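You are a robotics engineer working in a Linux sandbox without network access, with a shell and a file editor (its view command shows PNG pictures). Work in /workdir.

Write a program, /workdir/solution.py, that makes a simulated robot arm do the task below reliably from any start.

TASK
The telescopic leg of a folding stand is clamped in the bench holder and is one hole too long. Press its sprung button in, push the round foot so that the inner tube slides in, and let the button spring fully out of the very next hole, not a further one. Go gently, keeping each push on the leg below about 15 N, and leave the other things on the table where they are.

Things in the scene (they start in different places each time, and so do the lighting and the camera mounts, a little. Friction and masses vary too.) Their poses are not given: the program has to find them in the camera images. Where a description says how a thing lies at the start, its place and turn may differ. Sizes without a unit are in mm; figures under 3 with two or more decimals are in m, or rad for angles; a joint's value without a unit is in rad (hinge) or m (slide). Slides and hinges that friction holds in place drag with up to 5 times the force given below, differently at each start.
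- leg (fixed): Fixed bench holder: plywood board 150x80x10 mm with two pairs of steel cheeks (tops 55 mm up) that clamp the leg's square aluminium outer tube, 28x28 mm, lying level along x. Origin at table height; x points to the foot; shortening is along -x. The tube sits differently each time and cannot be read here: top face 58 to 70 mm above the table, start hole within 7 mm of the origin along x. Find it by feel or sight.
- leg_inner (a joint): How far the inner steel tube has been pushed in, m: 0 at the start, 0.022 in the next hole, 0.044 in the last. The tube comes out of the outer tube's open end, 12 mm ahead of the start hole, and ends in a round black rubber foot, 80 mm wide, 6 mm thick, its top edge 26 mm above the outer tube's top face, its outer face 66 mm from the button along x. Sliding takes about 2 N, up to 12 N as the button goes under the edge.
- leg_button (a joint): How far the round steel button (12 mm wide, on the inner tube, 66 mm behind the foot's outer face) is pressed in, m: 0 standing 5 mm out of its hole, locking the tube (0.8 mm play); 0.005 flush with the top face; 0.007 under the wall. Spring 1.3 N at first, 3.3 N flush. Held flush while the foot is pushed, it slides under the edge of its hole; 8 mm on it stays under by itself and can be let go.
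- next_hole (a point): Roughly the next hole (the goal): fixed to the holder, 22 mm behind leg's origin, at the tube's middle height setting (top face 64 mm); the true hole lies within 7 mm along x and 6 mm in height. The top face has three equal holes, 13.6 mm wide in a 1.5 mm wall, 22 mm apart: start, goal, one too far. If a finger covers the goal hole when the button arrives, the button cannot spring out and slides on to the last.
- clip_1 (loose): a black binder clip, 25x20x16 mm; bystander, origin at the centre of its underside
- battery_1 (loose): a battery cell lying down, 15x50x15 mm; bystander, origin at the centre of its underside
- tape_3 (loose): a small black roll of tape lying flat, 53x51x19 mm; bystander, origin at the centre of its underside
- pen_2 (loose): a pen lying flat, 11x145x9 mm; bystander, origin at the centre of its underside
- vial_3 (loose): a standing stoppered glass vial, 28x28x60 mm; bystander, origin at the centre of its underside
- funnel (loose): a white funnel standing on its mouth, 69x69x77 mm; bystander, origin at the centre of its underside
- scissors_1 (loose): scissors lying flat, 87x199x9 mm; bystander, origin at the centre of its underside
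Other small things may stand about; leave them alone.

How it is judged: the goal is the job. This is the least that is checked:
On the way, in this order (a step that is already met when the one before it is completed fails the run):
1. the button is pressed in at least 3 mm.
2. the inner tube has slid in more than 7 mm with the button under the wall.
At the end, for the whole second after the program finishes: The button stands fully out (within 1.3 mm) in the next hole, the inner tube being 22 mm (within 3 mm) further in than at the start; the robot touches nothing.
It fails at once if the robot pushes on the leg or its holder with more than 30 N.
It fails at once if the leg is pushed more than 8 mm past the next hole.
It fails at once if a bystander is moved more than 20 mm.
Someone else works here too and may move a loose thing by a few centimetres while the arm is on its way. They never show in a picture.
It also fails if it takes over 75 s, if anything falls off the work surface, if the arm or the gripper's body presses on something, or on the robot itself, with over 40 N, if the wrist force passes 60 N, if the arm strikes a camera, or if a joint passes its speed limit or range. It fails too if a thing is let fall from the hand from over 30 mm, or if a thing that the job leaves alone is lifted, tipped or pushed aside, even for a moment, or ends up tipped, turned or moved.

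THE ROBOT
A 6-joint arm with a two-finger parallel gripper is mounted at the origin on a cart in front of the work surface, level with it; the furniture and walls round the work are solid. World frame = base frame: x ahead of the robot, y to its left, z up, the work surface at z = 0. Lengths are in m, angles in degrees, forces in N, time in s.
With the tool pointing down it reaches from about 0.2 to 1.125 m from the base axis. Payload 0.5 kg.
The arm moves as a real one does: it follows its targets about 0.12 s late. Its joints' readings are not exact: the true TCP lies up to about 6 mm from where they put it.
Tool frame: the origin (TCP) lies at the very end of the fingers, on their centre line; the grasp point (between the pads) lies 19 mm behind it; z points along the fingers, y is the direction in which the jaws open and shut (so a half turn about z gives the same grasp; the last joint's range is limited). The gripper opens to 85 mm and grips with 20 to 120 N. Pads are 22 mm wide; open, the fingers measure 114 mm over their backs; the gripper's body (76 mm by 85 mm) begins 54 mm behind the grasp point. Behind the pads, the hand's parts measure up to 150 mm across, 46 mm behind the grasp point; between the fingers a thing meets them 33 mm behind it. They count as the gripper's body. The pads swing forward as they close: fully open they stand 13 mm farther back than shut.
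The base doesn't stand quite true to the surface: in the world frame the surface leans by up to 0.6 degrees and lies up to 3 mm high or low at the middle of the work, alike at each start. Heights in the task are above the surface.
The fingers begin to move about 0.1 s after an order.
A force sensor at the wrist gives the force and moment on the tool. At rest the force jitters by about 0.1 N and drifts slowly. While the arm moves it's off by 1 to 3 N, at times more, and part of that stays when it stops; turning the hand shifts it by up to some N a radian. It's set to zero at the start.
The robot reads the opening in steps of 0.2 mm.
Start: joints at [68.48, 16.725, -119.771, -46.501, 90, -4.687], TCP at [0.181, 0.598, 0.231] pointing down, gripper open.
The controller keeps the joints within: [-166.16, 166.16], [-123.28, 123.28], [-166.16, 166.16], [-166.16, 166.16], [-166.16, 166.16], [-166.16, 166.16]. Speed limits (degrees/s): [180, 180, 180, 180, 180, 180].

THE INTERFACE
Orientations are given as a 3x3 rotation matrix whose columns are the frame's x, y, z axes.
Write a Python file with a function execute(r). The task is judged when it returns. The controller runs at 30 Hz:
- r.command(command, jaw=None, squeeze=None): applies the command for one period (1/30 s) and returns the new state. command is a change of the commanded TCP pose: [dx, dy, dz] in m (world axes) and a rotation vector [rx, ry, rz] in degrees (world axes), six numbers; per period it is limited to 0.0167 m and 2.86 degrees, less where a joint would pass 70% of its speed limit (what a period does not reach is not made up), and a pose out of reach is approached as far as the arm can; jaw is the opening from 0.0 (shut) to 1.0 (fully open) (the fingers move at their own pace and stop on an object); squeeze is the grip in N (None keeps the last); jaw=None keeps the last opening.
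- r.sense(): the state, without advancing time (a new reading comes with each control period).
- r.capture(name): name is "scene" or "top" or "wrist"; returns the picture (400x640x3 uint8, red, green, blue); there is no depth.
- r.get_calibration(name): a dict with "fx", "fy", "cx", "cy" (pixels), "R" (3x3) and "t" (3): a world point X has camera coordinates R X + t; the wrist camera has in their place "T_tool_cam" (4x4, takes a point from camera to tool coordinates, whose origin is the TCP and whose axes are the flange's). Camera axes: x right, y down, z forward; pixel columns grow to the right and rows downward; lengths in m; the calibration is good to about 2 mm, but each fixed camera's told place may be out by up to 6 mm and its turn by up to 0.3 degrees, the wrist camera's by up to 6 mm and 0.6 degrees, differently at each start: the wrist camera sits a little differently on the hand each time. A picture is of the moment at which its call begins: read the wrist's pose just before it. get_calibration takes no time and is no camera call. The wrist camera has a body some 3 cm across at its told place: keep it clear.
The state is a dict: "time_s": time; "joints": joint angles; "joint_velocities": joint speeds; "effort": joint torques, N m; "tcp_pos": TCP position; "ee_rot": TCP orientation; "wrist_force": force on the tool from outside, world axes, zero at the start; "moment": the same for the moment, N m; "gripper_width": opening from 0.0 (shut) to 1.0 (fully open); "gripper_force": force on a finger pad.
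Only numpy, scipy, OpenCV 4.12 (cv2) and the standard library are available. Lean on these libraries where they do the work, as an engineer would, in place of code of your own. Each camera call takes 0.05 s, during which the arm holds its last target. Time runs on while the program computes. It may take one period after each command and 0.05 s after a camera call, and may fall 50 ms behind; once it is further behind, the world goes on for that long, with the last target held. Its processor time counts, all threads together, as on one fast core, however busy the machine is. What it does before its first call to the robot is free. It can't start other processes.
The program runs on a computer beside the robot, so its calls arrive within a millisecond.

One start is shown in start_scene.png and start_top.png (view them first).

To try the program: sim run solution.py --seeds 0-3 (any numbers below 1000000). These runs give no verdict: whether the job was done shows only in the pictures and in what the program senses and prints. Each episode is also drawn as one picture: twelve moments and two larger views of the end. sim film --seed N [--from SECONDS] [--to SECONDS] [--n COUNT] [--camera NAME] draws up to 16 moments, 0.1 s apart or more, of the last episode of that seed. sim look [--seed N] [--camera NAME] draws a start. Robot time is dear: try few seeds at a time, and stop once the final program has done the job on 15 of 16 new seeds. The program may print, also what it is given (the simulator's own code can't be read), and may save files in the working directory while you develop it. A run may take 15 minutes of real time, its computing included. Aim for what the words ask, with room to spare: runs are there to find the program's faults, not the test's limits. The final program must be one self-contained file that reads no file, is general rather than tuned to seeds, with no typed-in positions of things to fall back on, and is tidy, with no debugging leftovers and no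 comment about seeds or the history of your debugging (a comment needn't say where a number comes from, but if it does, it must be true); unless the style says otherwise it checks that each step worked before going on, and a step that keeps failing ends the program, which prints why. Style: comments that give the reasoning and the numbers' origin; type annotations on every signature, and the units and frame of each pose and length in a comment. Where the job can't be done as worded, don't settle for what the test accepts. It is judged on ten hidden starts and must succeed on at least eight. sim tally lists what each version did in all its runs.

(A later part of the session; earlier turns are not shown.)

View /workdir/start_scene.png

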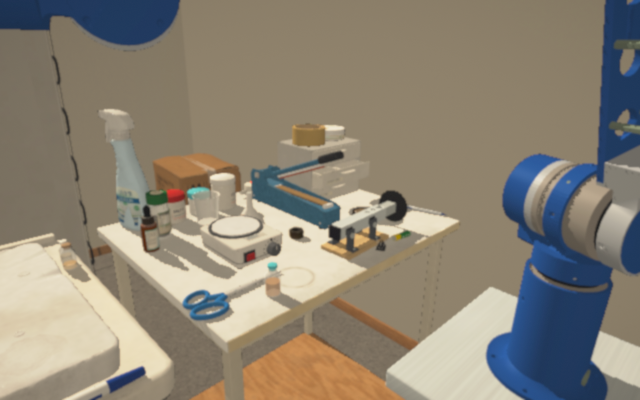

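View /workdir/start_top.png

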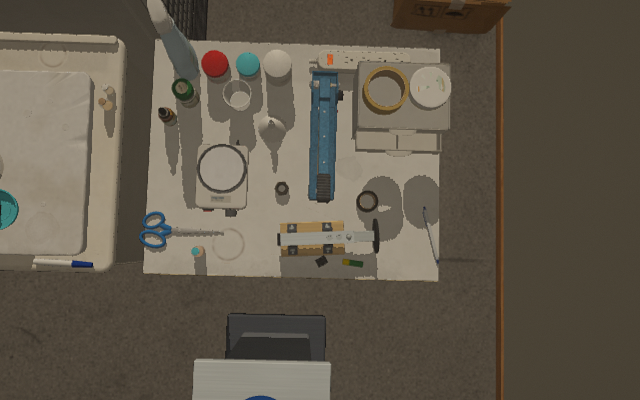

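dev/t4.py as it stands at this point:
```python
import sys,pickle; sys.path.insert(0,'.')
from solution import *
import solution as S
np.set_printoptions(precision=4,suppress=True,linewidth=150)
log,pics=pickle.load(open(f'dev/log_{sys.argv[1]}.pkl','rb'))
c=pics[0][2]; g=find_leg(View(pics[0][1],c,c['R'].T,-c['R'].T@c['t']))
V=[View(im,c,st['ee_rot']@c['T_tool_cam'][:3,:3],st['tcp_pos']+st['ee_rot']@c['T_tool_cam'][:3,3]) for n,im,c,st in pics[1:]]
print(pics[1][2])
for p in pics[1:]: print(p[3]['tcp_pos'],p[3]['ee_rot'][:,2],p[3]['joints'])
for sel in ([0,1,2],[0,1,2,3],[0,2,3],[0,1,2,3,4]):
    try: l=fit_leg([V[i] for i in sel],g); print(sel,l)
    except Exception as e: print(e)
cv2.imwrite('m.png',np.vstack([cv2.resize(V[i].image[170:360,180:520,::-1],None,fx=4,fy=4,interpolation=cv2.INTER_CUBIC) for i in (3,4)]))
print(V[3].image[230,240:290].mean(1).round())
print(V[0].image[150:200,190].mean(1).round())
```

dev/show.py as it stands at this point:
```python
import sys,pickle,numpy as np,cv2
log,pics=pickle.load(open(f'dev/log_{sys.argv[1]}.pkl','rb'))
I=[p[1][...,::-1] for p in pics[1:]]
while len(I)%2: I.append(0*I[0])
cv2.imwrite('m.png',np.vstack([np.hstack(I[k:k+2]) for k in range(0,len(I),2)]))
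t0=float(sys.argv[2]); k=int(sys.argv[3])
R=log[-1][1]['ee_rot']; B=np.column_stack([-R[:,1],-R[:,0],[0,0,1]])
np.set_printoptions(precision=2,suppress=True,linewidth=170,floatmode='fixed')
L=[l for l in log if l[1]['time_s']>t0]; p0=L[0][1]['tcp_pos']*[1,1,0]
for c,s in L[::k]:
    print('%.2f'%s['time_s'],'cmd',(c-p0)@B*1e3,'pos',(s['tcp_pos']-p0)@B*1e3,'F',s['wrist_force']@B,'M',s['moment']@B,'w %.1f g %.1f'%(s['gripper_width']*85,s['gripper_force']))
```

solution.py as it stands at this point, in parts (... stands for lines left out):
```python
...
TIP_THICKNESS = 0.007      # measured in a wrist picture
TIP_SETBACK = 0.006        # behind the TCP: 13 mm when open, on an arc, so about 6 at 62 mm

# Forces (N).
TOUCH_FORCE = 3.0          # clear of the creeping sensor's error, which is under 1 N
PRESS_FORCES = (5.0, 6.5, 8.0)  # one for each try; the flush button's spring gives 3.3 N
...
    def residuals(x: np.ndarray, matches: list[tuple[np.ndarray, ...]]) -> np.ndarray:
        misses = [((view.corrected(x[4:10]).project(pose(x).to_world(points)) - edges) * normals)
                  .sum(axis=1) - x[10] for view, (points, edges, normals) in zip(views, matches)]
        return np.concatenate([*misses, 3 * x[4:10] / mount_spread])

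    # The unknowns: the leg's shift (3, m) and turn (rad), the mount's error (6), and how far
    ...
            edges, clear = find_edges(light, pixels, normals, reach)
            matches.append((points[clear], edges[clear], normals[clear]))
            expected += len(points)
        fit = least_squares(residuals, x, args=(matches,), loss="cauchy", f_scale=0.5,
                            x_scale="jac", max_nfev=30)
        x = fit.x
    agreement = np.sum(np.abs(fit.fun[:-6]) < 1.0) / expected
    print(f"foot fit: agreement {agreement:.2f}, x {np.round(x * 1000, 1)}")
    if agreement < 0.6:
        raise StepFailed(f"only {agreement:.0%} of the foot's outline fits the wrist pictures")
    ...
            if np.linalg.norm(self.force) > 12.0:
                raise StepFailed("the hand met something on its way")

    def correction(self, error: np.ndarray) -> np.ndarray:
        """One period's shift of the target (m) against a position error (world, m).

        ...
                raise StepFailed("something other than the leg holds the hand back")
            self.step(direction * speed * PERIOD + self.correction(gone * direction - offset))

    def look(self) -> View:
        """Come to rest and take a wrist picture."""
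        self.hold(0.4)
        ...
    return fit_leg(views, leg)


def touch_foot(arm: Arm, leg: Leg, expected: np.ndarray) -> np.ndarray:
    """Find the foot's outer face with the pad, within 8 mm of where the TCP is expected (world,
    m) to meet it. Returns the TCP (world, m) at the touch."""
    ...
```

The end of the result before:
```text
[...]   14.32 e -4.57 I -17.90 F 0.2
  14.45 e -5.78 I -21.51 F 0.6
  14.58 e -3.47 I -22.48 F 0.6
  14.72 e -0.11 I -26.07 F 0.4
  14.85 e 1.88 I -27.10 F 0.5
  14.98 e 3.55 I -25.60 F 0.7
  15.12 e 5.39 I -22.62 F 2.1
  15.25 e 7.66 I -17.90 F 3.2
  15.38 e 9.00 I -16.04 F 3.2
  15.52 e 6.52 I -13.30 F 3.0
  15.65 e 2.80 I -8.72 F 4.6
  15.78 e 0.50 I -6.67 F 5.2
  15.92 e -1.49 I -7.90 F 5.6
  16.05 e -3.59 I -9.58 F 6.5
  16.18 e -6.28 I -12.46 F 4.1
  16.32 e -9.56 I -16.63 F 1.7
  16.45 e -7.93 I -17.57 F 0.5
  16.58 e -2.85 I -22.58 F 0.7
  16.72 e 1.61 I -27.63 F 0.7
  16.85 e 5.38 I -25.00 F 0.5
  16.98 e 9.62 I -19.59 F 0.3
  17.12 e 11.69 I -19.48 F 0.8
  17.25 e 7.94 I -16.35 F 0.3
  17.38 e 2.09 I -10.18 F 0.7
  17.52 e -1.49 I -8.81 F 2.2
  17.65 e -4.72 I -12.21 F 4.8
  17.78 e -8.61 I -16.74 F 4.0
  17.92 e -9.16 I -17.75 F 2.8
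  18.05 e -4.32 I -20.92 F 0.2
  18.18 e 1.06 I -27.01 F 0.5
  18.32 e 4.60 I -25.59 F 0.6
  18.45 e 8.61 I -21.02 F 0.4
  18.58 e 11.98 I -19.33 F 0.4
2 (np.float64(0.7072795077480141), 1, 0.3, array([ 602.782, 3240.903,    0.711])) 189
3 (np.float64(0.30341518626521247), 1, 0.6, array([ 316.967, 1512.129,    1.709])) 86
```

```bash
cd /workdir; python3 - <<'E'
s=open('solution.py').read()
s=s.replace('''        return np.concatenate([*misses, 3 * x[4:10] / mount_spread])''','''        # arctan levels off the misses of edges that are not the foot's, but not the mount's prior.
        return np.concatenate([np.arctan(np.concatenate(misses)), 2 * x[4:10] / mount_spread])''')
s=s.replace('''loss="cauchy", f_scale=0.5,
                            x_scale="jac", max_nfev=30)''','''x_scale="jac", max_nfev=30)''').replace("np.abs(fit.fun[:-6]) < 1.0","np.abs(fit.fun[:-6]) < np.arctan(1.0)")
s=s.replace("{np.round(x * 1000, 1)}","{np.round(x * 1000, 1).tolist()}")
a=s.index("    def correction(self"); b=s.index("    def look(self")
s=s[:a]+'''    def feel(self, origin: np.ndarray, direction: np.ndarray, distance: float, force: float,
             speed: float, down_force: float | None = None) -> tuple[bool, np.ndarray]:
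        """Creep along direction (world unit vector) at speed (m/s) until force (N) resists or
        the TCP is distance (m) past origin (world, m), meanwhile leaning down with down_force
        (N), if given.

        The joints stick and slip, and in contact the TCP falls millimetres behind its target, so
        the target moves one way only and progress is judged by the measured TCP.

        Returns whether it was resisted, and rows of distance past origin (m) and force (N).
        """
        trace = []
        while True:
            gone, resistance = (self.pos - origin) @ direction, -self.force @ direction
            trace.append((gone, resistance))
            if resistance >= force or gone >= distance:
                return resistance >= force, np.array(trace)
            if (self.target - self.pos) @ direction > 0.02 or np.linalg.norm(self.force) > 20.0:
                raise StepFailed("something holds the hand back")
            velocity = speed * direction
            if down_force is not None:
                # 0.7 mm/s per N is stable with the arm's 0.12 s lag and some 5 N/mm stiffness.
                velocity = velocity + UP * 0.0007 * np.clip(self.force[2] - down_force, -3.0, 8.0)
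            self.step(velocity * PERIOD)

    def withdraw(self, direction: np.ndarray, distance: float) -> None:
        """Leave a contact: move the measured TCP by distance (m) along direction (world unit
        vector), and bring the target to where it ends."""
        lead = min((self.target - self.pos) @ direction, 0.0)
        self.step(-lead * direction)
        blocked, _ = self.feel(self.pos, direction, distance, PUSH_LIMIT, 0.010)
        if blocked:
            raise StepFailed("the hand cannot back away")
        self.step(-((self.target - self.pos) @ direction) * direction)

'''+s[b:]
a=s.index("def touch_foot(")
s=s[:a]+'''def touch_foot(arm: Arm, leg: Leg, stance: Stance, expected: np.ndarray) -> np.ndarray:
    """Find the foot's outer face with the pad and stop just short of it.

    expected is the TCP (world, m) at which the pad should meet the foot with the jaws at the
    stance's opening; returns the same point as felt.
    """
    # It feels with the jaws narrowed. Opening them then frees the foot without reversing the
    # arm, so that the pad does not rub while the button is pressed.
    gap, reach = 0.002, 0.008  # m; the reach is several times the camera's error
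    arm.set_opening(stance.opening - 2 * gap)
    arm.move(expected + (gap + reach) * leg.axis, stance.heading, speed=0.04)
    arm.tare()
    touched, trace = arm.feel(expected + gap * leg.axis, -leg.axis, reach, TOUCH_FORCE, 0.004)
    if not touched:
        raise StepFailed("the pad did not meet the foot")
    arm.set_opening(stance.opening)
    arm.hold(0.3)
    arm.tare()
    if abs(arm.state["gripper_width"] * JAW_RANGE - stance.opening) > 0.001:
        raise StepFailed("the jaws did not reach their opening")
    return expected - trace[-1, 0] * leg.axis


def press_button(arm: Arm, force: float) -> bool:
    """Come down until force (N) resists; True if the fingertip came down on the button."""
    stopped, trace = arm.feel(arm.pos, -UP, HOVER + 0.010, force, 0.0025)
    gone, resistance = trace.T
    # The spring resists with 1.3 to 3.3 N over the last 5 mm; the bare face would not at all.
    on_spring = (gone > gone[-1] - 0.004) & (gone < gone[-1] - 0.001)
    print("press", gone[-1], np.median(resistance[on_spring]))
    return stopped and on_spring.any() and np.median(resistance[on_spring]) > 0.8


def slide_under(arm: Arm, leg: Leg, home: np.ndarray, force: float) -> bool:
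    """Slide the tube, holding the button down with force (N); True if it went under the wall.

    home is the TCP (world, m) with the pad on the foot as it stood at first.
    """
    # The round button meets the underside of the hole's edge after some 3 mm, which holds it
    # down from there on, so the fingertip can ease off and drag less. The button stays under
    # from 8 mm on; 10 mm allows for the finger's give.
    for distance, down_force in ((0.003, force - 0.5), (0.010, 1.5)):
        blocked, trace = arm.feel(home, -leg.axis, distance, PUSH_LIMIT, 0.003, down_force)
        print("slide", trace[-1], trace[:, 1].max())
        if blocked:
            return False
    return True


def unlock(arm: Arm, leg: Leg) -> np.ndarray:
    """Get the button under the wall; ends with the fingertip lifted clear of the holes.

    Returns the TCP (world, m) with the pad on the foot as it stood at first and the fingertip
    at the top face's height.
    """
    stance = plan_stance(leg)
    first_touch = touch = touch_foot(arm, leg, stance, stance.flush + HOVER * UP)
    print("foot vs sight", (touch - stance.flush) @ leg.axis)
    for attempt, force in enumerate(PRESS_FORCES):
        if attempt:
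            print("The button did not go under the wall; trying again.")
            arm.withdraw(leg.axis, 0.001)
            arm.withdraw(UP, 0.008)
            touch = touch_foot(arm, leg, stance, touch)
        if press_button(arm, force):
            home = np.r_[first_touch[:2], arm.pos[2]]
            print("face vs sight", home[2] - stance.flush[2])
            if slide_under(arm, leg, home, force):
                arm.withdraw(leg.axis, 0.0005)
                arm.withdraw(UP, BUTTON_HEIGHT + 0.004)
                return home
    raise StepFailed("the button would not go under the wall")


def push_to_next_hole(arm: Arm, leg: Leg, home: np.ndarray) -> None:
    """Push the foot until the button locks the tube. home is as returned by unlock."""
    arm.hold(0.3)
    arm.tare()
    # Up to 16 mm the button is still under the wall, which shows what plain sliding takes.
    blocked, trace = arm.feel(home, -leg.axis, 0.016, PUSH_LIMIT, 0.004)
    if blocked:
        raise StepFailed(f"the tube stuck after {trace[-1, 0] * 1000:.1f} mm")
    sliding = np.median(trace[-10:, 1])
    # The lock is due at 22.8 mm at most. Giving up at 26 mm keeps well short of the last hole.
    locked, trace = arm.feel(home, -leg.axis, PITCH + 0.004, min(sliding + 4.0, PUSH_LIMIT), 0.003)
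    travel = trace[-1, 0]
    print("lock", sliding, trace[-1])
    if not locked or travel < PITCH - 0.002:
        raise StepFailed(f"no lock in the next hole; the push ended at {travel * 1000:.1f} mm")


def check_button(arm: Arm, leg: Leg, home: np.ndarray) -> None:
    """Check with a light touch that the button stands fully out. home is as returned by unlock."""
    arm.withdraw(leg.axis, 0.001)
    arm.hold(0.3)
    arm.tare()
    # The spring gives 1.3 N from the first, so 0.9 N marks the button's top.
    touched, trace = arm.feel(home, -UP, -0.0025, 0.9, 0.002)
    height = -trace[-1, 0]
    print("button", touched, height, (arm.pos - home) @ leg.axis)
    if not touched or height < BUTTON_HEIGHT - 0.0013:
        raise StepFailed(f"the button stands out no more than {height * 1000:.1f} mm")


def shorten(arm: Arm, leg: Leg) -> None:
    """Shorten the leg from above it, and take the hand away whether or not that works."""
    try:
        home = unlock(arm, leg)
        push_to_next_hole(arm, leg, home)
        check_button(arm, leg, home)
    finally:
        arm.withdraw(leg.axis, 0.002)
        arm.withdraw(UP, 0.004)
        arm.move(arm.target + 0.005 * leg.axis + 0.010 * leg.near_side + 0.040 * UP, speed=0.06)
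        arm.hold(0.4)


def execute(r: Any) -> None:
    """Do the job, or stop and say why not."""
    arm = Arm(r)
    try:
        shorten(arm, survey(arm, find_leg(look_from_top(r))))
    except StepFailed as failure:
        print(f"Stopped: {failure}.")
    else:
        print("Done: the button is out in the next hole.")
'''
s=s.replace("# Forces (N).",'''# The fingertip's height above the top face while it feels for the foot (m). It clears the
# button by 9 mm and the other pad overlaps the foot by 12 mm, both more than the camera's error.
HOVER = 0.014

# Forces (N).''')
open('solution.py','w').write(s)
E
python3 dev/t4.py 84544 2>&1| grep -A1 "foot fit"; cat solution.py dev/wrap.py > dev/run.py; sim run dev/run.py --seeds 0; python3 dev/show.py 84544 11.5 5
```

View /workdir/m.png

```text
foot fit: agreement 0.97, x [-4.9, -1.8, -2.9, 5.6, -2.4, -3.3, -1.1, 4.2, 1.6, 1.6, 816.4]
[0, 1, 2] Leg(origin=array([ 0.4559, -0.1197,  0.0611]), yaw=np.float64(4.752911172400571))
foot fit: agreement 0.94, x [-4.8, -1.8, -3.2, 6.6, -2.7, -3.5, -1.2, 4.1, 2.7, 1.3, 820.9]
[0, 1, 2, 3] Leg(origin=array([ 0.4559, -0.1197,  0.0608]), yaw=np.float64(4.753938402822908))
foot fit: agreement 0.91, x [-5.1, -1.6, -2.5, 10.6, -2.1, -3.4, -1.2, 3.3, 0.7, -1.4, 959.6]
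[0, 2, 3] Leg(origin=array([ 0.4556, -0.1195,  0.0615]), yaw=np.float64(4.757932216145746))
seed 0: ran (42.77 s, 0.7 s of it while the program computed)
  peaks (forces smoothed over 0.04 s; joint_speed as a share of its limit): {'wrist_N': 12.97, 'joint_speed': 0.4}
  printed:
    foot fit: agreement 0.97, x [-4.9, -1.8, -2.9, 5.6, -2.4, -3.3, -1.1, 4.2, 1.6, 1.6, 816.4]
    foot fit: agreement 0.93, x [0.0, 0.0, -0.4, 1.2, -2.8, -3.5, -1.2, 4.2, 3.3, 1.0, 818.7]
    foot vs sight -0.0008627727867608658
    press 0.015340242283115306 2.3482680636303455
    face vs sight -0.0009153400035171524
    slide [3.00485429e-03 9.38133550e+00] 9.3813354952567
    slide [0.01015804 3.54221342] 10.458312822289233
    lock 2.645102982668801 [0.02237234 6.87649618]
    button True 0.0051643313334653745 -0.02173481015984558
    Done: the button is out in the next hole.
    log 84544
seed 0 drawn, picture: /workdir/pics/film_6_0.png
1 run
11.52 cmd [ 0.82 -0.37 68.68] pos [ 0.03 -0.01 69.87] F [ 0.89 -1.28 -0.05] M [-0.04 -0.03 -0.01] w 58.4 g 0.0
11.68 cmd [ 0.82 -0.37 68.68] pos [ 0.03  0.00 69.87] F [ 0.81 -1.21  0.05] M [-0.04 -0.02 -0.01] w 58.4 g 0.0
11.85 cmd [ 0.69 -0.37 68.68] pos [ 0.04  0.00 69.87] F [ 0.89 -1.30  0.01] M [-0.04 -0.03 -0.01] w 58.4 g 0.0
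12.02 cmd [ 0.02 -0.37 68.68] pos [-0.13  0.07 69.88] F [ 1.05 -1.26 -0.25] M [-0.05 -0.03 -0.01] w 58.4 g 0.0
12.18 cmd [-0.65 -0.37 68.68] pos [-0.75  0.50 69.99] F [ 0.87 -1.15 -0.04] M [-0.05 -0.03 -0.01] w 58.4 g 0.0
12.35 cmd [-1.31 -0.37 68.68] pos [-1.33  0.74 69.99] F [ 0.77 -1.06 -0.12] M [-0.05 -0.02 -0.01] w 58.4 g 0.0
12.52 cmd [-1.98 -0.37 68.68] pos [-1.77  1.11 70.12] F [ 0.70 -1.09 -0.13] M [-0.04 -0.03 -0.02] w 58.4 g 0.0
12.68 cmd [-2.65 -0.37 68.68] pos [-2.31  1.32 70.12] F [ 0.95 -1.20 -0.12] M [-0.04 -0.03 -0.01] w 58.4 g 0.0
12.85 cmd [-3.31 -0.37 68.68] pos [-2.86  1.51 70.17] F [ 0.89 -1.27  0.08] M [-0.04 -0.03 -0.00] w 58.4 g 0.0
13.02 cmd [-3.98 -0.37 68.68] pos [-4.13  0.37 69.66] F [ 1.30 -0.83 -0.10] M [-0.04 -0.03 -0.01] w 58.4 g 0.0
13.18 cmd [-4.65 -0.37 68.68] pos [-4.95  0.08 69.53] F [ 0.85 -1.07  0.07] M [-0.03 -0.03 -0.01] w 58.4 g 0.0
13.35 cmd [-5.31 -0.37 68.68] pos [-5.70 -0.08 69.42] F [ 1.09 -1.01  0.10] M [-0.04 -0.03 -0.01] w 58.4 g 0.0
13.52 cmd [-5.98 -0.37 68.68] pos [-6.40 -0.15 69.35] F [ 0.70 -1.33  0.08] M [-0.05 -0.02 -0.02] w 58.4 g 0.0
13.68 cmd [-6.65 -0.37 68.68] pos [-6.78 -0.18 69.32] F [ 2.19 -0.82 -0.87] M [-0.01 -0.23 -0.01] w 58.4 g 0.6
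13.85 cmd [-7.31 -0.37 68.68] pos [-7.06 -0.17 69.33] F [ 3.27 -0.85 -1.37] M [ 0.03 -0.40 -0.01] w 58.4 g 1.1
14.02 cmd [-7.98 -0.37 68.68] pos [-7.80 -0.16 69.31] F [ 3.20 -1.08 -0.29] M [ 0.01 -0.42 -0.01] w 58.4 g 1.1
14.18 cmd [-8.25 -0.37 68.68] pos [-8.18 -0.13 69.31] F [ 5.34 -1.25 -0.46] M [-0.06 -0.82 -0.02] w 58.4 g 2.2
14.35 cmd [-8.25 -0.37 68.68] pos [-9.74 -0.66 68.94] F [ 0.97 -1.16  0.01] M [-0.04 -0.03 -0.01] w 62.5 g 0.0
14.52 cmd [-8.25 -0.37 68.68] pos [-9.90 -0.61 68.94] F [ 0.93 -1.23 -0.02] M [-0.04 -0.03 -0.01] w 62.5 g 0.0
14.68 cmd [-8.25 -0.37 68.68] pos [-9.92 -0.60 68.94] F [ 0.96 -1.19 -0.08] M [-0.04 -0.03 -0.01] w 62.5 g 0.0
14.85 cmd [-8.25 -0.37 68.68] pos [-9.93 -0.60 68.94] F [ 1.09 -1.17  0.00] M [-0.04 -0.04 -0.01] w 62.5 g 0.0
15.02 cmd [-8.25 -0.37 68.43] pos [-9.82 -0.39 69.57] F [ 1.04 -1.38 -0.12] M [-0.04 -0.02 -0.01] w 62.5 g 0.0
15.18 cmd [-8.25 -0.37 68.01] pos [-9.82 -0.39 69.60] F [ 0.86 -1.25 -0.05] M [-0.04 -0.03 -0.01] w 62.5 g 0.0
15.35 cmd [-8.25 -0.37 67.59] pos [-9.65 -0.05 69.85] F [ 1.17 -1.10 -0.12] M [-0.04 -0.03 -0.01] w 62.5 g 0.0
15.52 cmd [-8.25 -0.37 67.18] pos [-9.50  0.25 70.09] F [ 1.08 -1.44 -0.08] M [-0.05 -0.03 -0.01] w 62.5 g 0.0
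15.68 cmd [-8.25 -0.37 66.76] pos [-9.42  0.56 70.31] F [ 1.04 -0.86 -0.24] M [-0.04 -0.03 -0.01] w 62.5 g 0.0
15.85 cmd [-8.25 -0.37 66.34] pos [-9.37  0.68 70.03] F [ 0.80 -1.06 -0.07] M [-0.05 -0.02 -0.01] w 62.5 g 0.0
16.02 cmd [-8.25 -0.37 65.93] pos [-9.55  0.31 68.32] F [ 0.94 -1.31 -0.03] M [-0.04 -0.03 -0.01] w 62.5 g 0.0
16.18 cmd [-8.25 -0.37 65.51] pos [-9.64  0.13 67.16] F [ 0.97 -1.18  0.05] M [-0.04 -0.03 -0.01] w 62.5 g 0.0
16.35 cmd [-8.25 -0.37 65.09] pos [-9.65  0.12 66.51] F [ 0.95 -1.15  0.08] M [-0.04 -0.02 -0.01] w 62.5 g 0.0
16.52 cmd [-8.25 -0.37 64.68] pos [-9.63  0.16 66.08] F [ 0.67 -1.22  0.19] M [-0.04 -0.03 -0.01] w 62.5 g 0.0
16.68 cmd [-8.25 -0.37 64.26] pos [-9.59  0.23 65.71] F [ 0.74 -1.33 -0.02] M [-0.04 -0.04 -0.00] w 62.5 g 0.0
16.85 cmd [-8.25 -0.37 63.84] pos [-9.56  0.30 65.33] F [ 0.83 -1.09  0.06] M [-0.04 -0.03 -0.01] w 62.5 g 0.0
17.02 cmd [-8.25 -0.37 63.43] pos [-9.17  0.21 64.94] F [ 0.95 -1.11  0.08] M [-0.04 -0.04 -0.00] w 62.5 g 0.0
17.18 cmd [-8.25 -0.37 63.01] pos [-8.90  0.18 64.54] F [ 0.84 -1.23  0.07] M [-0.04 -0.04 -0.00] w 62.5 g 0.0
17.35 cmd [-8.25 -0.37 62.59] pos [-8.86  0.23 64.15] F [ 0.95 -1.11 -0.12] M [-0.03 -0.02 -0.01] w 62.5 g 0.0
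17.52 cmd [-8.25 -0.37 62.18] pos [-8.83  0.28 63.75] F [ 0.87 -1.16 -0.17] M [-0.04 -0.04 -0.01] w 62.5 g 0.0
17.68 cmd [-8.25 -0.37 61.76] pos [-8.80  0.34 63.35] F [ 0.88 -1.45 -0.10] M [-0.04 -0.03 -0.01] w 62.5 g 0.0
17.85 cmd [-8.25 -0.37 61.34] pos [-8.77  0.39 62.95] F [ 0.76 -1.21 -0.23] M [-0.04 -0.03 -0.01] w 62.5 g 0.0
18.02 cmd [-8.25 -0.37 60.93] pos [-8.75  0.44 62.55] F [ 0.90 -1.23 -0.13] M [-0.03 -0.04 -0.01] w 62.5 g 0.0
18.18 cmd [-8.25 -0.37 60.51] pos [-9.07 -0.18 61.92] F [ 1.03 -1.17 -0.15] M [-0.04 -0.04 -0.02] w 62.5 g 0.0
18.35 cmd [-8.25 -0.37 60.09] pos [-9.04 -0.13 61.52] F [ 0.96 -1.06  0.04] M [-0.04 -0.04 -0.01] w 62.5 g 0.0
18.52 cmd [-8.25 -0.37 59.68] pos [-8.94 -0.11 61.12] F [ 0.99 -1.17  0.06] M [-0.04 -0.04 -0.01] w 62.5 g 0.0
18.68 cmd [-8.25 -0.37 59.26] pos [-8.91 -0.07 60.72] F [ 0.85 -1.20  0.05] M [-0.04 -0.03 -0.01] w 62.5 g 0.0
18.85 cmd [-8.25 -0.37 58.84] pos [-8.89 -0.02 60.32] F [ 0.82 -1.18  0.01] M [-0.04 -0.04 -0.00] w 62.5 g 0.0
19.02 cmd [-8.25 -0.37 58.43] pos [-8.87  0.03 59.92] F [ 1.15 -1.06 -0.08] M [-0.03 -0.04 -0.01] w 62.5 g 0.0
19.18 cmd [-8.25 -0.37 58.01] pos [-8.84  0.08 59.53] F [ 1.03 -1.23  0.20] M [-0.04 -0.03 -0.00] w 62.5 g 0.0
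19.35 cmd [-8.25 -0.37 57.59] pos [-8.82  0.13 59.12] F [ 0.98 -1.10 -0.19] M [-0.04 -0.03 -0.01] w 62.5 g 0.0
19.52 cmd [-8.25 -0.37 57.18] pos [-8.83  0.11 58.83] F [ 1.04 -0.88  1.63] M [ 0.01 -0.01 -0.03] w 62.5 g 0.7
19.68 cmd [-8.25 -0.37 56.76] pos [-8.83  0.11 58.48] F [ 0.84 -0.94  1.83] M [ 0.01  0.01 -0.01] w 62.5 g 1.0
19.85 cmd [-8.25 -0.37 56.34] pos [-8.84  0.10 57.97] F [ 1.11 -0.95  1.87] M [ 0.01  0.01 -0.02] w 62.5 g 1.0
20.02 cmd [-8.25 -0.37 55.93] pos [-8.84  0.10 57.48] F [ 0.90 -0.85  1.85] M [ 0.01  0.02 -0.02] w 62.5 g 0.9
20.18 cmd [-8.25 -0.37 55.51] pos [-8.84  0.11 57.03] F [ 0.88 -0.92  2.07] M [-0.01  0.04 -0.01] w 62.5 g 1.0
20.35 cmd [-8.25 -0.37 55.09] pos [-8.87  0.04 56.63] F [ 1.16 -0.42  2.16] M [ 0.10 -0.02 -0.03] w 62.5 g 1.0
20.52 cmd [-8.25 -0.37 54.68] pos [-8.87  0.04 56.23] F [ 1.29 -0.44  2.29] M [ 0.09 -0.02 -0.03] w 62.5 g 1.1
20.68 cmd [-8.25 -0.37 54.26] pos [-8.87  0.05 55.80] F [ 1.24 -0.28  2.35] M [ 0.07  0.00 -0.03] w 62.5 g 1.2
20.85 cmd [-8.25 -0.37 53.84] pos [-8.86  0.06 55.37] F [ 1.16 -0.64  2.80] M [ 0.04  0.03 -0.02] w 62.5 g 1.3
21.02 cmd [-8.25 -0.37 53.43] pos [-8.86  0.08 54.95] F [ 0.86 -1.00  2.82] M [ 0.00  0.05 -0.01] w 62.5 g 1.3
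21.18 cmd [-8.25 -0.37 53.01] pos [-8.89  0.01 54.57] F [ 1.22 -0.22  2.96] M [ 0.13 -0.01 -0.03] w 62.5 g 1.4
21.35 cmd [-8.25 -0.37 52.59] pos [-8.89  0.02 54.14] F [ 1.27 -0.34  3.14] M [ 0.11  0.00 -0.04] w 62.5 g 1.5
21.52 cmd [-8.25 -0.37 52.18] pos [-8.88  0.05 53.76] F [ 0.84 -1.29  5.32] M [-0.07  0.16 -0.00] w 62.5 g 2.6
21.68 cmd [-8.75 -0.37 52.36] pos [-8.89  0.04 53.76] F [ 0.95 -0.75  5.49] M [ 0.00  0.13 -0.02] w 62.5 g 2.8
21.85 cmd [-9.25 -0.37 52.49] pos [-8.89  0.03 53.76] F [ 1.17 -0.36  5.65] M [ 0.07  0.10 -0.03] w 62.5 g 2.8
22.02 cmd [-9.75 -0.37 52.65] pos [-8.90 -0.01 53.76] F [ 1.40 -0.23  5.73] M [ 0.10  0.05 -0.03] w 62.5 g 2.9
22.18 cmd [-10.25  -0.37  52.82] pos [-8.91 -0.05 53.75] F [ 1.68 -0.13  5.87] M [ 0.13 -0.01 -0.04] w 62.5 g 3.0
22.35 cmd [-10.75  -0.37  53.01] pos [-8.92 -0.09 53.74] F [ 1.85 -0.01  6.13] M [ 0.16 -0.05 -0.05] w 62.5 g 3.1
22.52 cmd [-11.25  -0.37  53.23] pos [-8.96 -0.11 53.74] F [ 2.73 -0.06  6.46] M [ 0.14 -0.22 -0.03] w 62.5 g 3.2
22.68 cmd [-11.75  -0.37  53.49] pos [-9.01 -0.09 53.76] F [ 4.39 -0.61  6.95] M [ 0.02 -0.46 -0.01] w 62.5 g 3.5
22.85 cmd [-12.25  -0.37  53.81] pos [-9.04 -0.08 53.77] F [ 5.13 -0.96  7.42] M [-0.07 -0.60  0.01] w 62.5 g 3.7
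23.02 cmd [-12.75  -0.37  54.19] pos [-9.07 -0.08 53.78] F [ 6.05 -1.65  8.16] M [-0.15 -0.74  0.03] w 62.5 g 4.0
23.18 cmd [-13.25  -0.37  54.65] pos [-9.10 -0.07 53.79] F [ 7.00 -2.22  8.56] M [-0.25 -0.89  0.06] w 62.5 g 4.3
23.35 cmd [-13.75  -0.37  55.17] pos [-9.15 -0.12 53.80] F [ 8.24 -1.45  9.12] M [-0.15 -1.12  0.03] w 62.5 g 4.6
23.52 cmd [-14.25  -0.37  55.75] pos [-9.18 -0.11 53.82] F [ 8.95 -2.07  9.66] M [-0.24 -1.26  0.06] w 62.5 g 4.8
23.68 cmd [-14.75  -0.37  56.23] pos [-10.01  -0.25  53.91] F [ 5.86 -0.19  5.83] M [ 0.25 -0.77 -0.05] w 62.5 g 2.8
23.85 cmd [-15.25  -0.37  56.34] pos [-11.28  -0.32  53.89] F [5.43 0.65 5.16] M [ 0.26 -0.72 -0.06] w 62.5 g 2.6
24.02 cmd [-15.75  -0.37  56.42] pos [-11.92  -0.49  53.89] F [5.47 0.08 4.92] M [ 0.20 -0.74 -0.05] w 62.5 g 2.6
24.18 cmd [-16.25  -0.37  56.47] pos [-12.35  -0.54  53.90] F [6.48 0.23 4.48] M [ 0.20 -0.88 -0.01] w 62.5 g 2.9
24.35 cmd [-16.75  -0.37  56.47] pos [-12.62  -0.54  53.90] F [7.61 0.21 4.34] M [ 0.17 -1.06  0.01] w 62.5 g 3.4
24.52 cmd [-17.25  -0.37  56.46] pos [-12.82  -0.52  53.91] F [ 8.96 -0.20  4.43] M [ 0.12 -1.26  0.04] w 62.5 g 4.0
24.68 cmd [-17.75  -0.37  56.46] pos [-13.03  -0.52  53.91] F [ 9.73 -0.36  4.30] M [ 0.08 -1.43  0.06] w 62.5 g 4.6
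24.85 cmd [-18.25  -0.37  56.57] pos [-13.07  -0.52  53.93] F [11.01 -0.28  3.86] M [ 0.09 -1.54  0.08] w 62.5 g 5.3
25.02 cmd [-18.75  -0.37  56.73] pos [-13.35  -0.53  53.96] F [11.19  0.43  1.64] M [ 0.24 -1.57  0.08] w 62.5 g 5.3
25.18 cmd [-19.25  -0.37  56.75] pos [-13.99  -0.53  53.95] F [10.43  0.67  1.85] M [ 0.26 -1.43  0.08] w 62.5 g 4.9
25.35 cmd [-19.75  -0.37  56.82] pos [-14.77  -0.55  53.95] F [9.16 0.66 2.00] M [ 0.33 -1.24  0.07] w 62.5 g 4.3
25.52 cmd [-20.25  -0.37  56.88] pos [-15.62  -0.59  53.95] F [8.18 1.53 1.75] M [ 0.38 -1.10  0.08] w 62.5 g 3.8
25.68 cmd [-20.75  -0.37  56.93] pos [-16.39  -0.62  53.95] F [7.34 1.36 1.87] M [ 0.41 -1.01  0.09] w 62.5 g 3.4
25.85 cmd [-21.25  -0.37  56.99] pos [-17.10  -0.63  53.95] F [6.92 1.82 1.86] M [ 0.45 -0.91  0.09] w 62.5 g 3.0
26.02 cmd [-21.75  -0.37  57.06] pos [-18.19  -0.66  53.93] F [4.97 1.57 2.49] M [ 0.43 -0.72  0.08] w 62.5 g 2.0
26.18 cmd [-22.25  -0.37  57.07] pos [-19.89  -0.93  54.12] F [ 4.75  2.07 -1.15] M [ 0.53 -0.61  0.11] w 62.5 g 1.9
26.35 cmd [-19.21  -0.37  57.01] pos [-21.15  -1.69  54.67] F [ 4.22  0.50 -2.64] M [ 0.23 -0.46  0.04] w 62.5 g 1.5
26.52 cmd [-17.54  -0.37  57.01] pos [-21.21  -1.80  55.99] F [ 3.63 -1.89 -2.83] M [-0.16 -0.44 -0.04] w 62.5 g 1.5
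26.68 cmd [-15.87  -0.37  57.01] pos [-21.05  -1.31  57.23] F [ 0.51 -1.20 -0.01] M [-0.04 -0.02 -0.01] w 62.5 g 0.0
26.85 cmd [-19.93  -0.37  57.62] pos [-19.52  -1.83  57.63] F [ 0.53 -1.41 -0.25] M [-0.03 -0.01 -0.01] w 62.5 g 0.0
27.02 cmd [-19.93  -0.37  59.28] pos [-19.33  -1.50  59.20] F [ 1.19 -1.22  0.06] M [-0.05 -0.03 -0.01] w 62.5 g 0.0
27.18 cmd [-19.93  -0.37  60.95] pos [-19.86  -1.54  60.80] F [ 1.04 -1.22  0.11] M [-0.03 -0.03 -0.01] w 62.5 g 0.0
27.35 cmd [-19.93  -0.37  62.62] pos [-20.41  -0.81  62.57] F [ 0.69 -1.02 -0.43] M [-0.04 -0.03 -0.01] w 62.5 g 0.0
27.52 cmd [-19.93  -0.37  64.28] pos [-20.69  -0.20  64.35] F [ 0.53 -0.83  0.11] M [-0.04 -0.03 -0.01] w 62.5 g 0.0
27.68 cmd [-19.93  -0.37  65.95] pos [-20.82  -0.06  66.03] F [ 0.94 -1.30 -0.50] M [-0.05 -0.03 -0.01] w 62.5 g 0.0
27.85 cmd [-19.93  -0.37  66.70] pos [-20.79   0.01  67.62] F [ 0.90 -1.46 -0.03] M [-0.04 -0.03 -0.01] w 62.5 g 0.0
28.02 cmd [-19.93  -0.37  66.70] pos [-20.78   0.02  67.94] F [ 0.73 -1.24 -0.18] M [-0.05 -0.02 -0.01] w 62.5 g 0.0
28.18 cmd [-19.93  -0.37  66.70] pos [-20.78   0.01  67.93] F [ 0.84 -1.23 -0.10] M [-0.04 -0.03 -0.01] w 62.5 g 0.0
28.35 cmd [-19.93  -0.37  66.70] pos [-20.78   0.00  67.93] F [ 0.89 -1.29 -0.16] M [-0.04 -0.03 -0.01] w 62.5 g 0.0
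28.52 cmd [-19.93  -0.37  66.70] pos [-20.78   0.01  67.93] F [ 0.90 -1.28 -0.05] M [-0.04 -0.03 -0.01] w 62.5 g 0.0
28.68 cmd [-20.33  -0.37  66.70] pos [-20.78   0.01  67.93] F [ 0.81 -1.30 -0.14] M [-0.05 -0.03 -0.02] w 62.5 g 0.0
28.85 cmd [-20.99  -0.37  66.70] pos [-21.01   0.09  67.93] F [ 0.99 -1.27 -0.20] M [-0.04 -0.03 -0.00] w 62.5 g 0.0
29.02 cmd [-21.66  -0.37  66.70] pos [-21.12   0.11  67.93] F [ 3.58 -1.40 -1.17] M [-0.10 -0.48 -0.02] w 62.5 g 1.4
29.18 cmd [-22.33  -0.37  66.70] pos [-21.49   0.17  67.91] F [ 4.45 -2.92 -0.92] M [-0.32 -0.62 -0.07] w 62.5 g 1.7
29.35 cmd [-22.99  -0.37  66.70] pos [-22.15   0.32  67.89] F [ 4.19 -4.40  0.39] M [-0.63 -0.64 -0.12] w 62.5 g 1.7
29.52 cmd [-23.66  -0.37  66.70] pos [-22.92   0.54  67.87] F [ 3.89 -5.09  0.24] M [-0.70 -0.65 -0.14] w 62.5 g 1.7
29.68 cmd [-24.33  -0.37  66.70] pos [-24.02   0.62  67.88] F [ 3.88 -3.96  0.26] M [-0.52 -0.59 -0.11] w 62.5 g 1.5
29.85 cmd [-24.99  -0.37  66.70] pos [-25.25   0.60  67.96] F [ 3.31 -2.50 -1.34] M [-0.33 -0.49 -0.08] w 62.5 g 1.3
30.02 cmd [-25.59  -0.37  66.70] pos [-26.45   0.55  68.02] F [ 2.69 -1.34 -1.78] M [-0.09 -0.31 -0.03] w 62.5 g 0.9
30.18 cmd [-26.09  -0.37  66.70] pos [-26.99   0.56  68.09] F [ 2.49 -0.95 -1.05] M [-0.03 -0.25 -0.02] w 62.5 g 0.7
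30.35 cmd [-26.59  -0.37  66.70] pos [-27.39   0.55  68.08] F [ 2.14 -0.37 -1.38] M [ 0.06 -0.22 -0.00] w 62.5 g 0.6
30.52 cmd [-27.09  -0.37  66.70] pos [-27.81   0.54  68.08] F [ 2.00 -0.13 -0.43] M [ 0.11 -0.20  0.01] w 62.5 g 0.5
30.68 cmd [-27.59  -0.37  66.70] pos [-28.26   0.51  68.06] F [ 1.89 -0.32  0.43] M [ 0.11 -0.19  0.01] w 62.5 g 0.4
30.85 cmd [-28.09  -0.38  66.70] pos [-28.82   0.02  67.86] F [ 1.24 -0.51  0.32] M [ 0.04 -0.13 -0.00] w 62.5 g 0.2
31.02 cmd [-28.59  -0.38  66.70] pos [-29.37  -0.27  67.71] F [ 1.03 -1.03  0.10] M [-0.02 -0.05 -0.01] w 62.5 g 0.1
31.18 cmd [-29.09  -0.38  66.70] pos [-29.85  -0.35  67.63] F [ 0.98 -1.10  0.12] M [-0.04 -0.04 -0.01] w 62.5 g 0.0
31.35 cmd [-29.59  -0.38  66.70] pos [-30.06  -0.31  67.64] F [ 1.71 -1.22 -0.68] M [-0.08 -0.14 -0.02] w 62.5 g 0.4
31.52 cmd [-30.09  -0.38  66.70] pos [-30.22  -0.29  67.66] F [ 2.97 -1.22 -1.50] M [-0.06 -0.33 -0.02] w 62.5 g 1.0
31.68 cmd [-30.59  -0.38  66.70] pos [-30.63  -0.28  67.66] F [ 3.10 -1.34 -1.49] M [-0.09 -0.38 -0.03] w 62.5 g 1.1
31.85 cmd [-31.09  -0.38  66.70] pos [-31.23  -0.21  68.04] F [ 2.87 -1.37 -1.97] M [-0.10 -0.37 -0.03] w 62.5 g 1.1
32.02 cmd [-31.59  -0.38  66.70] pos [-31.82  -0.19  68.11] F [ 3.16 -1.64 -2.03] M [-0.14 -0.36 -0.03] w 62.5 g 1.1
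32.18 cmd [-32.09  -0.38  66.70] pos [-32.14  -0.16  68.11] F [ 4.84 -1.80 -2.49] M [-0.20 -0.64 -0.05] w 62.5 g 1.9
32.35 cmd [-32.59  -0.38  66.70] pos [-32.31  -0.14  68.12] F [ 6.60 -2.32 -3.39] M [-0.25 -0.94 -0.05] w 62.5 g 2.8
32.52 cmd [-33.09  -0.38  66.70] pos [-32.42  -0.12  68.13] F [ 7.68 -2.03 -4.21] M [-0.22 -1.12 -0.04] w 62.5 g 3.4
32.68 cmd [-31.08  -0.38  66.70] pos [-32.44  -0.12  68.13] F [ 7.93 -1.97 -4.29] M [-0.21 -1.13 -0.04] w 62.5 g 3.4
32.85 cmd [-29.42  -0.38  66.70] pos [-32.43  -0.15  68.13] F [ 8.01 -2.65 -4.05] M [-0.30 -1.15 -0.08] w 62.5 g 3.4
33.02 cmd [-27.75  -0.37  66.70] pos [-32.37  -0.24  68.11] F [ 5.44 -2.72 -3.18] M [-0.32 -0.73 -0.08] w 62.5 g 2.2
33.18 cmd [-26.08  -0.37  66.70] pos [-31.90  -0.23  68.17] F [ 0.52 -0.66  0.33] M [-0.04 -0.02 -0.00] w 62.5 g 0.0
33.35 cmd [-30.94  -0.38  66.70] pos [-30.32  -0.84  68.11] F [ 1.59 -0.65  0.18] M [-0.04 -0.07 -0.00] w 62.5 g 0.0
33.52 cmd [-30.94  -0.38  66.70] pos [-30.35  -0.86  68.10] F [ 0.80 -1.19 -0.05] M [-0.04 -0.03 -0.00] w 62.5 g 0.0
33.68 cmd [-30.94  -0.38  66.70] pos [-30.68  -0.74  68.11] F [ 0.84 -0.87  0.13] M [-0.04 -0.03 -0.00] w 62.5 g 0.0
33.85 cmd [-30.94  -0.38  66.70] pos [-31.36  -0.53  68.11] F [ 1.10 -0.88  0.14] M [-0.05 -0.03 -0.01] w 62.5 g 0.0
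34.02 cmd [-30.94  -0.38  66.70] pos [-31.80  -0.38  68.11] F [ 0.84 -1.45  0.19] M [-0.05 -0.02 -0.01] w 62.5 g 0.0
34.18 cmd [-30.94  -0.38  66.50] pos [-31.63   0.35  68.35] F [ 0.85 -1.13 -0.01] M [-0.04 -0.04 -0.01] w 62.5 g 0.0
34.35 cmd [-30.94  -0.38  66.17] pos [-31.64   0.35  68.35] F [ 0.90 -1.00  0.03] M [-0.04 -0.03 -0.01] w 62.5 g 0.0
34.52 cmd [-30.94  -0.38  65.83] pos [-31.64   0.35  68.35] F [ 0.91 -1.06  0.05] M [-0.05 -0.03 -0.01] w 62.5 g 0.0
34.68 cmd [-30.94  -0.38  65.50] pos [-31.63   0.35  68.35] F [ 1.02 -1.06  0.06] M [-0.04 -0.02 -0.01] w 62.5 g 0.0
34.85 cmd [-30.94  -0.38  65.17] pos [-31.57   0.48  67.84] F [ 0.52 -1.05  0.06] M [-0.04 -0.03 -0.00] w 62.5 g 0.0
35.02 cmd [-30.94  -0.38  64.83] pos [-31.62   0.38  66.73] F [ 0.91 -1.04 -0.41] M [-0.04 -0.03 -0.00] w 62.5 g 0.0
35.18 cmd [-30.94  -0.38  64.50] pos [-31.62   0.38  66.07] F [ 0.83 -1.15  0.04] M [-0.05 -0.03 -0.01] w 62.5 g 0.0
35.35 cmd [-30.94  -0.38  64.17] pos [-31.60   0.43  65.68] F [ 0.93 -1.07  0.26] M [-0.04 -0.03 -0.01] w 62.5 g 0.0
35.52 cmd [-30.94  -0.38  63.83] pos [-31.56   0.50  65.38] F [ 0.96 -1.14  0.02] M [-0.04 -0.04 -0.01] w 62.5 g 0.0
35.68 cmd [-30.94  -0.38  63.50] pos [-31.54   0.56  65.08] F [ 1.05 -1.09 -0.12] M [-0.04 -0.04 -0.01] w 62.5 g 0.0
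35.85 cmd [-30.94  -0.38  63.17] pos [-31.51   0.62  64.78] F [ 0.89 -1.20  0.00] M [-0.04 -0.03 -0.01] w 62.5 g 0.0
36.02 cmd [-30.94  -0.38  62.83] pos [-31.49   0.67  64.46] F [ 1.08 -1.25  0.14] M [-0.04 -0.03 -0.01] w 62.5 g 0.0
36.18 cmd [-30.94  -0.38  62.50] pos [-31.47   0.72  64.15] F [ 0.98 -1.23  0.12] M [-0.05 -0.03 -0.01] w 62.5 g 0.0
36.35 cmd [-30.94  -0.37  62.17] pos [-31.45   0.76  63.83] F [ 1.17 -1.27  0.12] M [-0.04 -0.04 -0.01] w 62.5 g 0.0
36.52 cmd [-30.94  -0.37  61.83] pos [-31.51   0.62  63.46] F [ 1.06 -0.71 -0.08] M [-0.05 -0.03 -0.01] w 62.5 g 0.0
36.68 cmd [-30.94  -0.37  61.50] pos [-31.80  -0.00  62.91] F [ 0.91 -1.20 -0.00] M [-0.05 -0.03 -0.01] w 62.5 g 0.0
36.85 cmd [-30.94  -0.37  61.17] pos [-31.80  -0.01  62.57] F [ 0.90 -1.27  0.27] M [-0.04 -0.03 -0.01] w 62.5 g 0.0
37.02 cmd [-30.94  -0.37  60.83] pos [-31.80  -0.00  62.24] F [ 0.86 -0.92  0.16] M [-0.04 -0.03 -0.01] w 62.5 g 0.0
37.18 cmd [-30.94  -0.37  60.50] pos [-31.80  -0.00  61.91] F [ 0.90 -1.13  0.17] M [-0.04 -0.03 -0.00] w 62.5 g 0.0
37.35 cmd [-30.94  -0.37  60.17] pos [-31.80  -0.00  61.57] F [ 0.92 -1.13  0.21] M [-0.04 -0.04  0.00] w 62.5 g 0.0
37.52 cmd [-30.94  -0.37  59.83] pos [-31.80  -0.01  61.24] F [ 1.12 -1.05  0.09] M [-0.04 -0.04 -0.01] w 62.5 g 0.0
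37.68 cmd [-30.94  -0.37  59.50] pos [-31.80  -0.00  60.91] F [ 1.01 -1.14  0.17] M [-0.04 -0.03 -0.00] w 62.5 g 0.0
37.85 cmd [-30.94  -0.37  59.17] pos [-31.80  -0.01  60.57] F [ 1.08 -1.23  0.32] M [-0.04 -0.03 -0.01] w 62.5 g 0.0
38.02 cmd [-30.94  -0.37  58.83] pos [-31.80  -0.00  60.24] F [ 0.90 -1.20  0.12] M [-0.04 -0.03 -0.02] w 62.5 g 0.0
38.18 cmd [-30.94  -0.37  58.50] pos [-31.80  -0.00  59.91] F [ 0.99 -1.16  0.24] M [-0.04 -0.03 -0.00] w 62.5 g 0.0
38.35 cmd [-30.94  -0.37  58.17] pos [-31.80  -0.00  59.57] F [ 0.99 -0.98  0.23] M [-0.03 -0.04 -0.00] w 62.5 g 0.0
38.52 cmd [-30.94  -0.37  57.83] pos [-31.80  -0.00  59.24] F [ 1.06 -1.06  0.17] M [-0.03 -0.04  0.00] w 62.5 g 0.0
38.68 cmd [-30.94  -0.37  57.50] pos [-31.79   0.04  58.96] F [ 0.87 -1.19  1.04] M [-0.09  0.02  0.00] w 62.5 g 0.5
38.85 cmd [-29.94  -0.37  57.43] pos [-31.78   0.06  58.80] F [ 0.82 -1.57  2.00] M [-0.14  0.07  0.01] w 62.5 g 1.0
39.02 cmd [-28.28  -0.37  57.43] pos [-31.77   0.04  58.67] F [ 0.49 -0.94  1.97] M [-0.04  0.09 -0.00] w 62.5 g 0.9
39.18 cmd [-26.61  -0.37  57.43] pos [-30.44  -0.48  58.50] F [-1.01 -1.00  1.66] M [ 0.07  0.31 -0.02] w 62.5 g 0.8
39.35 cmd [-29.61  -0.37  58.76] pos [-29.06  -0.99  58.41] F [-0.15 -0.87  1.51] M [ 0.03  0.24 -0.02] w 62.5 g 0.7
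39.52 cmd [-29.61  -0.37  60.42] pos [-29.38  -1.85  57.74] F [1.31 0.22 1.68] M [ 0.27 -0.07 -0.07] w 62.5 g 0.9
39.68 cmd [-29.61  -0.37  62.09] pos [-29.69  -2.66  58.59] F [ 0.87 -0.18  1.06] M [ 0.10 -0.06 -0.04] w 62.5 g 0.4
39.85 cmd [-29.61  -0.37  63.76] pos [-29.77  -2.30  61.69] F [ 1.07 -1.22 -0.04] M [-0.05 -0.02 -0.01] w 62.5 g 0.0
40.02 cmd [-29.55  -0.49  63.56] pos [-29.94  -0.69  64.36] F [ 0.84 -1.04 -0.08] M [-0.03 -0.03 -0.01] w 62.5 g 0.0
40.18 cmd [-28.99  -1.60  68.01] pos [-30.12  -0.60  65.79] F [ 0.85 -0.94 -0.36] M [-0.04 -0.03 -0.01] w 62.5 g 0.0
40.35 cmd [-28.02  -3.54  75.76] pos [-30.31  -1.00  71.77] F [ 0.87 -0.74 -0.21] M [-0.04 -0.02 -0.01] w 62.5 g 0.0
40.52 cmd [-26.86  -5.85  84.98] pos [-29.98  -2.06  80.60] F [ 1.17 -0.59  0.28] M [-0.04 -0.02 -0.01] w 62.5 g 0.0
40.68 cmd [-25.75  -8.06  93.83] pos [-27.82  -4.30  90.09] F [ 1.77 -0.49 -0.09] M [-0.04 -0.03 -0.01] w 62.5 g 0.0
40.85 cmd [-24.92  -9.72 100.48] pos [-25.89  -6.68  98.36] F [ 0.95 -1.46  0.21] M [-0.04 -0.02 -0.01] w 62.5 g 0.0
41.02 cmd [-24.59 -10.38 103.11] pos [-24.84  -8.35 103.70] F [ 0.99 -1.06 -0.06] M [-0.04 -0.03 -0.01] w 62.5 g 0.0
41.18 cmd [-24.59 -10.38 103.11] pos [-25.03  -9.75 104.53] F [ 0.94 -1.08  0.01] M [-0.04 -0.03 -0.00] w 62.5 g 0.0
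41.35 cmd [-24.59 -10.38 103.11] pos [-25.16 -10.04 104.38] F [ 0.90 -0.96 -0.21] M [-0.04 -0.03 -0.01] w 62.5 g 0.0
```

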